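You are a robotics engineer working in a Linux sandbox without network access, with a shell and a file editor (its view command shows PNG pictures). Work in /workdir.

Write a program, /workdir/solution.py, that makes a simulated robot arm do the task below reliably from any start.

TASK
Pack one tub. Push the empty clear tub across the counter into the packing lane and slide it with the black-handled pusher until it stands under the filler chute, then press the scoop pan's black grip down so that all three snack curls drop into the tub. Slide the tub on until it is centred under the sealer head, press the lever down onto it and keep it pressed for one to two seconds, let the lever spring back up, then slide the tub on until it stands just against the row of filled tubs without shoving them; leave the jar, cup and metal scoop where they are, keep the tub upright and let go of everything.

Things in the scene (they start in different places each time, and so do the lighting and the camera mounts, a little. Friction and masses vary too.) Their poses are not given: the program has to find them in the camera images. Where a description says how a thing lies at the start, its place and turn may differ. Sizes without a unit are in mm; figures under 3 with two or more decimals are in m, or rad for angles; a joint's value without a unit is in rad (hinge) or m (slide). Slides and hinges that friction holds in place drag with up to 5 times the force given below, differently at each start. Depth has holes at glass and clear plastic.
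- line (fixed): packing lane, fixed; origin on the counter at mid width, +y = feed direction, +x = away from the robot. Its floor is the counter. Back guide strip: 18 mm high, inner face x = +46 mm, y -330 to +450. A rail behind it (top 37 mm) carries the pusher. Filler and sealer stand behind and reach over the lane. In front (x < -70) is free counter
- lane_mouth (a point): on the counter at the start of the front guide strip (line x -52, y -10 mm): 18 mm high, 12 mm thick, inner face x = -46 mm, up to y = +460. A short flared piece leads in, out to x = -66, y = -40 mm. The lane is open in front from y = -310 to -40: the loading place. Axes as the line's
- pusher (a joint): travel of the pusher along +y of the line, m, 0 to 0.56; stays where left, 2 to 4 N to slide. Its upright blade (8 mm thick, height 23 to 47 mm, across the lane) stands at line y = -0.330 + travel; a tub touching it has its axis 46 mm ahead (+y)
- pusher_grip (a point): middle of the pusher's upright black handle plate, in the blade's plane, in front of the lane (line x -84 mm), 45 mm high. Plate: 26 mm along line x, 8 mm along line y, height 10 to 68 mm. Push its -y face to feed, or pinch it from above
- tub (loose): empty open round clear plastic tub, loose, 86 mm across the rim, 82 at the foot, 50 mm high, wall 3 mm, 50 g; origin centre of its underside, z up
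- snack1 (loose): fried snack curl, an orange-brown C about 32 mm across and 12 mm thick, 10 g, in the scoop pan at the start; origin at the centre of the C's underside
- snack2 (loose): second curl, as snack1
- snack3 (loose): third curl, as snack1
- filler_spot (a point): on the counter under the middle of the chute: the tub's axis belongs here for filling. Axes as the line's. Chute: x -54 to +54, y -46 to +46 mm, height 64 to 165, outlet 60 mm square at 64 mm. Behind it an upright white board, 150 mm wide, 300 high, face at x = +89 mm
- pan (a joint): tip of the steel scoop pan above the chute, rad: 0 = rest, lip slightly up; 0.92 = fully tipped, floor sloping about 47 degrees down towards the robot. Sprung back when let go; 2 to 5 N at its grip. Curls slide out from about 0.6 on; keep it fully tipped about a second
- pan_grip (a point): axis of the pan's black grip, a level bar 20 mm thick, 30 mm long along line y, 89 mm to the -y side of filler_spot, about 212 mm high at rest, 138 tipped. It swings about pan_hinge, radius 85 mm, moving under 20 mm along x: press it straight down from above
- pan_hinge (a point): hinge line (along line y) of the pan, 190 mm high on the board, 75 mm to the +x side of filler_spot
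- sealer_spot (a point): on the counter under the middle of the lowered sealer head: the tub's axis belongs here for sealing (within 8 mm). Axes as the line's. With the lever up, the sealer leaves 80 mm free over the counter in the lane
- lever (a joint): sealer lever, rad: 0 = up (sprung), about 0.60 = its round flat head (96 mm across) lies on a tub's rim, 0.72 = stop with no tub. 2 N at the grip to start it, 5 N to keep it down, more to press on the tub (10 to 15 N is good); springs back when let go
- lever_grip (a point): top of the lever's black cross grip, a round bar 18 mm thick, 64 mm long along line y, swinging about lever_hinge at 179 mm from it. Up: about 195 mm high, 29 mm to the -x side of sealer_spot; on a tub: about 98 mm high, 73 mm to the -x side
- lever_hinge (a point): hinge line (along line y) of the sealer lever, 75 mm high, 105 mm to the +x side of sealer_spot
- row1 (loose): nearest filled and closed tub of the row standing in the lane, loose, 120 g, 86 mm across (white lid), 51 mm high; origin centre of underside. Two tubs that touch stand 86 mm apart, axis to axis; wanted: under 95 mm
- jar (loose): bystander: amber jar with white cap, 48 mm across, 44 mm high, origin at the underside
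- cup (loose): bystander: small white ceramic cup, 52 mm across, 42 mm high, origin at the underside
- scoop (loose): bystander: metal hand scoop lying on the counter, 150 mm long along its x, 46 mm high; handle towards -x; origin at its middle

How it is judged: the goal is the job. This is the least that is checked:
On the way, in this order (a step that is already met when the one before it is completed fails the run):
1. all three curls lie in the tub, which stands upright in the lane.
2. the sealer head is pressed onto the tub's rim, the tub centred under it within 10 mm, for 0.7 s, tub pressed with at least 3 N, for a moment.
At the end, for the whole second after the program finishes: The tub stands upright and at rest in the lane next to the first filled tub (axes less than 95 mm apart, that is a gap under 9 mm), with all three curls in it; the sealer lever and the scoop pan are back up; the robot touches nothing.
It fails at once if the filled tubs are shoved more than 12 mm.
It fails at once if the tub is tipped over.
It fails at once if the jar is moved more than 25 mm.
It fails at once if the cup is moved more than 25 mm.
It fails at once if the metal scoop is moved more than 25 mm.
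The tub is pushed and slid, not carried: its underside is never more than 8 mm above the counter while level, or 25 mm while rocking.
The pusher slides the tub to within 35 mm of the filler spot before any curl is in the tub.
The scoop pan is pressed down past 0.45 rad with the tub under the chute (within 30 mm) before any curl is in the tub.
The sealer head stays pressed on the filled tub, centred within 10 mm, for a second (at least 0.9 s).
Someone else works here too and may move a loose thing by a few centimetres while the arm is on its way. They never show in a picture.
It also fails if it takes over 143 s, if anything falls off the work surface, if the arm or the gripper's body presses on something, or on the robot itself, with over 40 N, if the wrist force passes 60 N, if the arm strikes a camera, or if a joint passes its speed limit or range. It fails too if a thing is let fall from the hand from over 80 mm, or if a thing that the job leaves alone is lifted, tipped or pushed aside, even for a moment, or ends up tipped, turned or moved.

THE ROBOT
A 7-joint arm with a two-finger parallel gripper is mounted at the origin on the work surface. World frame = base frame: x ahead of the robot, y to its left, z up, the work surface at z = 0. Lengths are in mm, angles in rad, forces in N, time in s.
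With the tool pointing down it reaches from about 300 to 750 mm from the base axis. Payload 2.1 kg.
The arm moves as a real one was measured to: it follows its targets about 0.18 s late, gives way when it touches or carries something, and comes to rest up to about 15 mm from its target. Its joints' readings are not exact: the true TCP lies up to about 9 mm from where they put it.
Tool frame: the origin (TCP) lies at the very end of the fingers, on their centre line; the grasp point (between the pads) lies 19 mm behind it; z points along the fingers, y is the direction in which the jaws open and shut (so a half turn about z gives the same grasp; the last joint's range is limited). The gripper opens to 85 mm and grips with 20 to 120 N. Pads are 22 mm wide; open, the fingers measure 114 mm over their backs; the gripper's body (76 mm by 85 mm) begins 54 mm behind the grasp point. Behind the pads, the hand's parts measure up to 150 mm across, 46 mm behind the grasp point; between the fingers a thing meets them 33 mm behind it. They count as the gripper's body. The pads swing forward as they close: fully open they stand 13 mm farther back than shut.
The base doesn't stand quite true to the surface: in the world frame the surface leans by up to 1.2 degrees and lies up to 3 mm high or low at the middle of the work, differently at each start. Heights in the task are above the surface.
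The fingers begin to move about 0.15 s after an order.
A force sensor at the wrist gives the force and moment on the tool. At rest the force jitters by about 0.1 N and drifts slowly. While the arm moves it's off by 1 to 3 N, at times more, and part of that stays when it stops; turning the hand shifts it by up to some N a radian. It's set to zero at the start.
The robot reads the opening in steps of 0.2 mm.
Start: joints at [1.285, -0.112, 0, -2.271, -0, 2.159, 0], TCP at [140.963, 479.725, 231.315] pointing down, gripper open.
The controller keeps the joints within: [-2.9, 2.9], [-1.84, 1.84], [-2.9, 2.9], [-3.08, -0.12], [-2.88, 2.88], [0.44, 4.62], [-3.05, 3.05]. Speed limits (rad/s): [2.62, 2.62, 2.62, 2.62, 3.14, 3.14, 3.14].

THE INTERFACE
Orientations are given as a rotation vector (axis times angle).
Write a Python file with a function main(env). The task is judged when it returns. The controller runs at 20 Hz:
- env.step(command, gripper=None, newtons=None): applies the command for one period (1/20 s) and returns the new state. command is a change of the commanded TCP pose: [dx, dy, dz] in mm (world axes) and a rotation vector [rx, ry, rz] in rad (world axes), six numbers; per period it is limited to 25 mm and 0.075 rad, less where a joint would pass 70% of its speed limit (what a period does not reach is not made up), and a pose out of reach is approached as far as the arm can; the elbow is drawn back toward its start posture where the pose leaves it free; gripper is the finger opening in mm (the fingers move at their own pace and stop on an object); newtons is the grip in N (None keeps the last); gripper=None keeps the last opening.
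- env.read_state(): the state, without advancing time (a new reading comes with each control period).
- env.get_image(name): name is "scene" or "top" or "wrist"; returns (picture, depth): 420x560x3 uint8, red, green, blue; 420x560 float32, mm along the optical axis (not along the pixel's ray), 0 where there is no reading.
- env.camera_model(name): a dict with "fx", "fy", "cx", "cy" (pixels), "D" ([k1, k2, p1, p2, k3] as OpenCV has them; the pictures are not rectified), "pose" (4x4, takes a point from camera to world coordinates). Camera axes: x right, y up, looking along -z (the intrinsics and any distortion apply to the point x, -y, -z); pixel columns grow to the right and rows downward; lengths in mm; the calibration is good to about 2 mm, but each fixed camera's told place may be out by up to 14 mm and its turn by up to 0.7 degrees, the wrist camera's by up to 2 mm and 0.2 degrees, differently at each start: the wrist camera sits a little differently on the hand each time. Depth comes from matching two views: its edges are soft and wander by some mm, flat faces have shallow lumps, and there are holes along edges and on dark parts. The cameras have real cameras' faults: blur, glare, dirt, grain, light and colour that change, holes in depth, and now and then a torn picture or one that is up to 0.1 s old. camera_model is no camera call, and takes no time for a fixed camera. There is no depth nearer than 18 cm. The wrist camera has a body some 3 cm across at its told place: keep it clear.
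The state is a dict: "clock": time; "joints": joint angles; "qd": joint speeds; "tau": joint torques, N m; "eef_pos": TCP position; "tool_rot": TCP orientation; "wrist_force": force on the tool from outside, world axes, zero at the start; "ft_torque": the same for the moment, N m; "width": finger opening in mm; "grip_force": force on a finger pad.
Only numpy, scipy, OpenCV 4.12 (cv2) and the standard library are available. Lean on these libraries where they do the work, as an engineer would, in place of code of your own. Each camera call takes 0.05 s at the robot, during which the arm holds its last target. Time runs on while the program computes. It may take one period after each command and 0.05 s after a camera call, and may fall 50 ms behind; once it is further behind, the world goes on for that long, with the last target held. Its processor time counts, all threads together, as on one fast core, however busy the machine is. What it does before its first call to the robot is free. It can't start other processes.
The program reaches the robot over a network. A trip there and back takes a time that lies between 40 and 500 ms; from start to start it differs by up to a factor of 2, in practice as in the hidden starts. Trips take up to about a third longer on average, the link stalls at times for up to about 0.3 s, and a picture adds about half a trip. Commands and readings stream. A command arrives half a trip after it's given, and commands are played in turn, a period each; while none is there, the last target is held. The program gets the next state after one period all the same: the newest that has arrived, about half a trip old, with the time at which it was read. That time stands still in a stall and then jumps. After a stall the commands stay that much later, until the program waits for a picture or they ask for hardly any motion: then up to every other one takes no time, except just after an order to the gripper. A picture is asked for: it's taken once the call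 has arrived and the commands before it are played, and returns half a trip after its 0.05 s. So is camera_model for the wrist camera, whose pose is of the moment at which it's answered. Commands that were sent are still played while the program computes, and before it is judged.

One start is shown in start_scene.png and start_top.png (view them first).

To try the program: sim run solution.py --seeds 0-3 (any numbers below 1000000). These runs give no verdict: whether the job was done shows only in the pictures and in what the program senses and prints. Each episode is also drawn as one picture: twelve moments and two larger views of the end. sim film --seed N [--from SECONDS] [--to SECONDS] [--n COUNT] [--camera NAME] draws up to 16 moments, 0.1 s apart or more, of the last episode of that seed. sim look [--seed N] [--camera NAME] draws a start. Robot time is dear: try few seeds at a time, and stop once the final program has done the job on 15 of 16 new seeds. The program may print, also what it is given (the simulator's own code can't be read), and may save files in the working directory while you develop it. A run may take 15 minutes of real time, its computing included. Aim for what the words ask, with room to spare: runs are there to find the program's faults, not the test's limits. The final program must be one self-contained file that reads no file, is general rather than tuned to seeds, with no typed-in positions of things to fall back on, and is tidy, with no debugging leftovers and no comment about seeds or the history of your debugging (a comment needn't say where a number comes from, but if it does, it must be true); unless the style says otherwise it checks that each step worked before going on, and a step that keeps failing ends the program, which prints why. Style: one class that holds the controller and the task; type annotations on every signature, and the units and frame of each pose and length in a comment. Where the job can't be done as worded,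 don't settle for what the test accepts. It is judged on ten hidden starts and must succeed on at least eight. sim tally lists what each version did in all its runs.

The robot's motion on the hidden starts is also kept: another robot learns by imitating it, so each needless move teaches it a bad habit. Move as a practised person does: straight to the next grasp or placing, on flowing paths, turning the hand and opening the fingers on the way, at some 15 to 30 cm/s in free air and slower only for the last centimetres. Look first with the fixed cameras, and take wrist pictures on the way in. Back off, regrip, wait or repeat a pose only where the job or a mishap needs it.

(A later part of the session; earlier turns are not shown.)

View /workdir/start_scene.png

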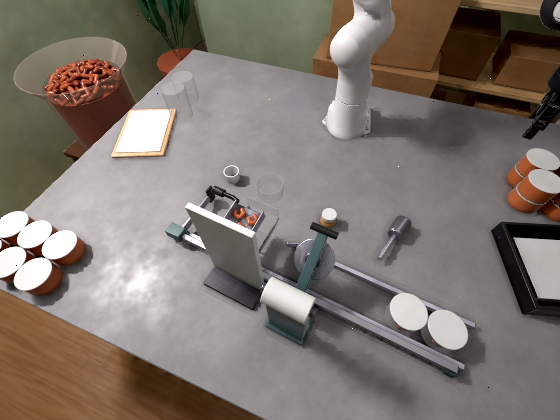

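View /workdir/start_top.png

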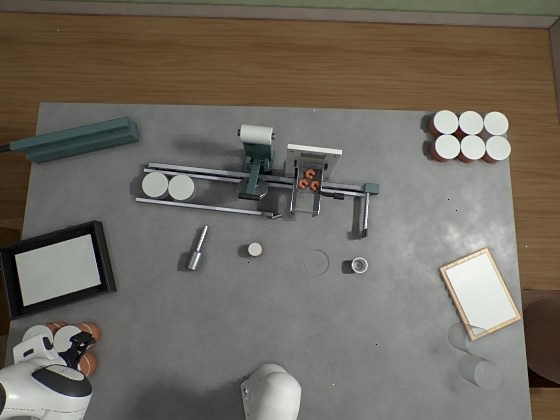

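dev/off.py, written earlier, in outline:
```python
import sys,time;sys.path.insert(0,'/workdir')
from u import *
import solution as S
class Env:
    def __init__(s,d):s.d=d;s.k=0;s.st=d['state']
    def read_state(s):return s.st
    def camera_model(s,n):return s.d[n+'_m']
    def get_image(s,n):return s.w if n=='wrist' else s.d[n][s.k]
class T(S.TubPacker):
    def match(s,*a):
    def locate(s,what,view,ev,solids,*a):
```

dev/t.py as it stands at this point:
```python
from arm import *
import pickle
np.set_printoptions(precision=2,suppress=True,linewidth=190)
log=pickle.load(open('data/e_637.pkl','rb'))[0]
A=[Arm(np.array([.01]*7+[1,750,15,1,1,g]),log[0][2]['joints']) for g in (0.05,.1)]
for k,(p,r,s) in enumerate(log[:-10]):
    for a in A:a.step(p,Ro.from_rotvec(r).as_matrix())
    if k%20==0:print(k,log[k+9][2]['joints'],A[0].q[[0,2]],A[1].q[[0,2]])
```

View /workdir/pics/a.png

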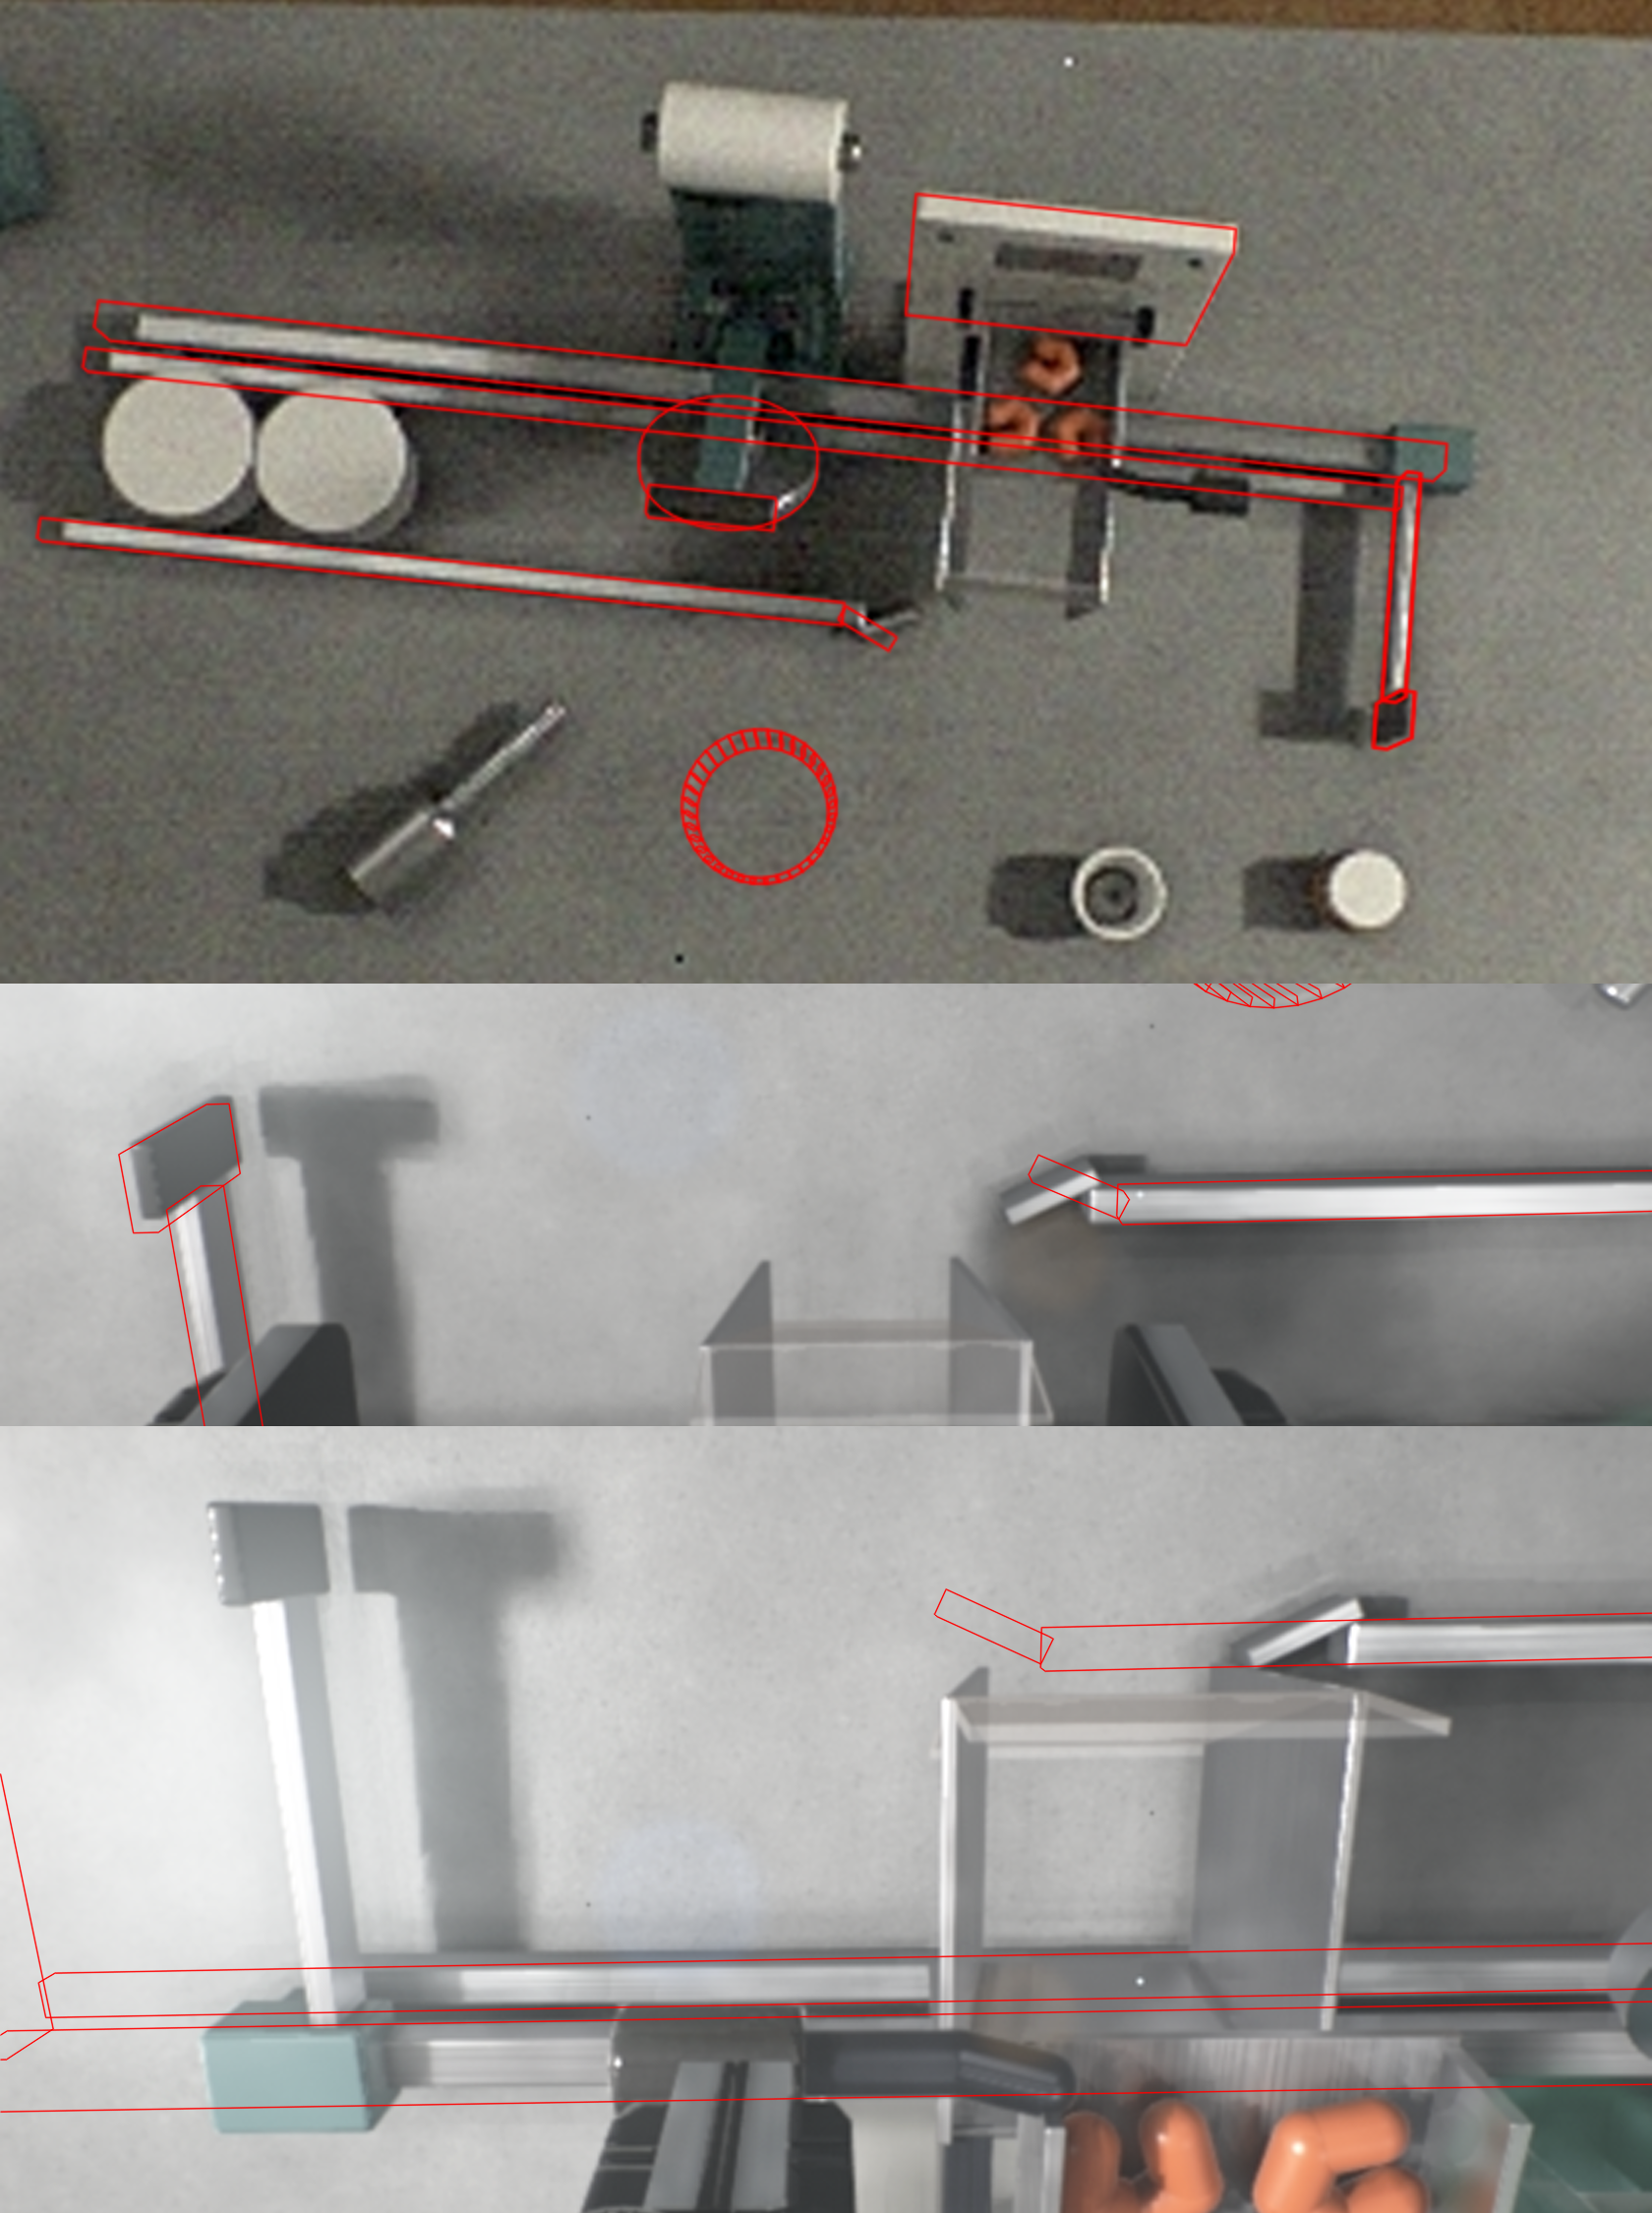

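```bash
cd /workdir; cat > dev/t.py <<'E'
from off import *
out=[]
for i,f in ((3,587),(2,637)):
    e=Env(load(i));t=T(e);t.survey();print();row=[]
    for n,(im,m,s,s2) in enumerate(pickle.load(open(f'data/e_{f}.pkl','rb'))[1]):
        if n not in(0,4,6):continue
        e.w=im;e.st=s;v=t.capture('wrist');P=t.points(v)[~v.holes]
        Q=P[(abs(P[:,0]+52)<25)&(P[:,2]>9)&(P[:,2]<21)&(P[:,1]>-100)];print(n,np.percentile(Q[:,1],[.05,99.95]),np.percentile(Q[:,2],80))
        xx,yy=np.mgrid[-90:-20:.125,-80:0:.125];p=t.pixels(v,np.c_[xx.ravel(),yy.ravel(),np.full(xx.size,18)]).reshape(*xx.shape,2).astype(np.float32)
        o=cv2.remap(v.colour,p,None,1);ev=cv2.remap(t.above(v,9),p,None,1)
        cv2.drawContours(o,cv2.findContours((ev>0).astype(np.uint8),1,1)[0],-1,(0,0,255));o[::80]=(0,160,0);o[:,::80]=(0,160,0);row.append(o)
    out.append(np.hstack(row))
cv2.imwrite('pics/a.png',np.vstack(out))
E
python3 dev/t.py
```

View /workdir/pics/a.png

```text
lane [-0.6 -0.5] 0.45 | pusher [   0.  -329.5] 0.64 | filler [   0.  -106.3] 0.58 | sealer [ 0.  78.8] 0.76 | tub [-201.8 -172.6] 0.59 | 
0 [-49.4 454.6] 18.29451
4 [-40.5  29.2] 17.984879
6 [-41.7 298.6] 18.304708
lane [ 0. -1.] 0.42 | pusher [   0. -329.] 0.55 | filler [   0. -104.] 0.57 | sealer [ 0. 58.] 0.73 | tub [-171.   24.] 0.60 | 
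0 [-65.6 439. ] 18.283478
4 [-60.   18.9] 18.043869
6 [-60.4 290.7] 18.387346
```

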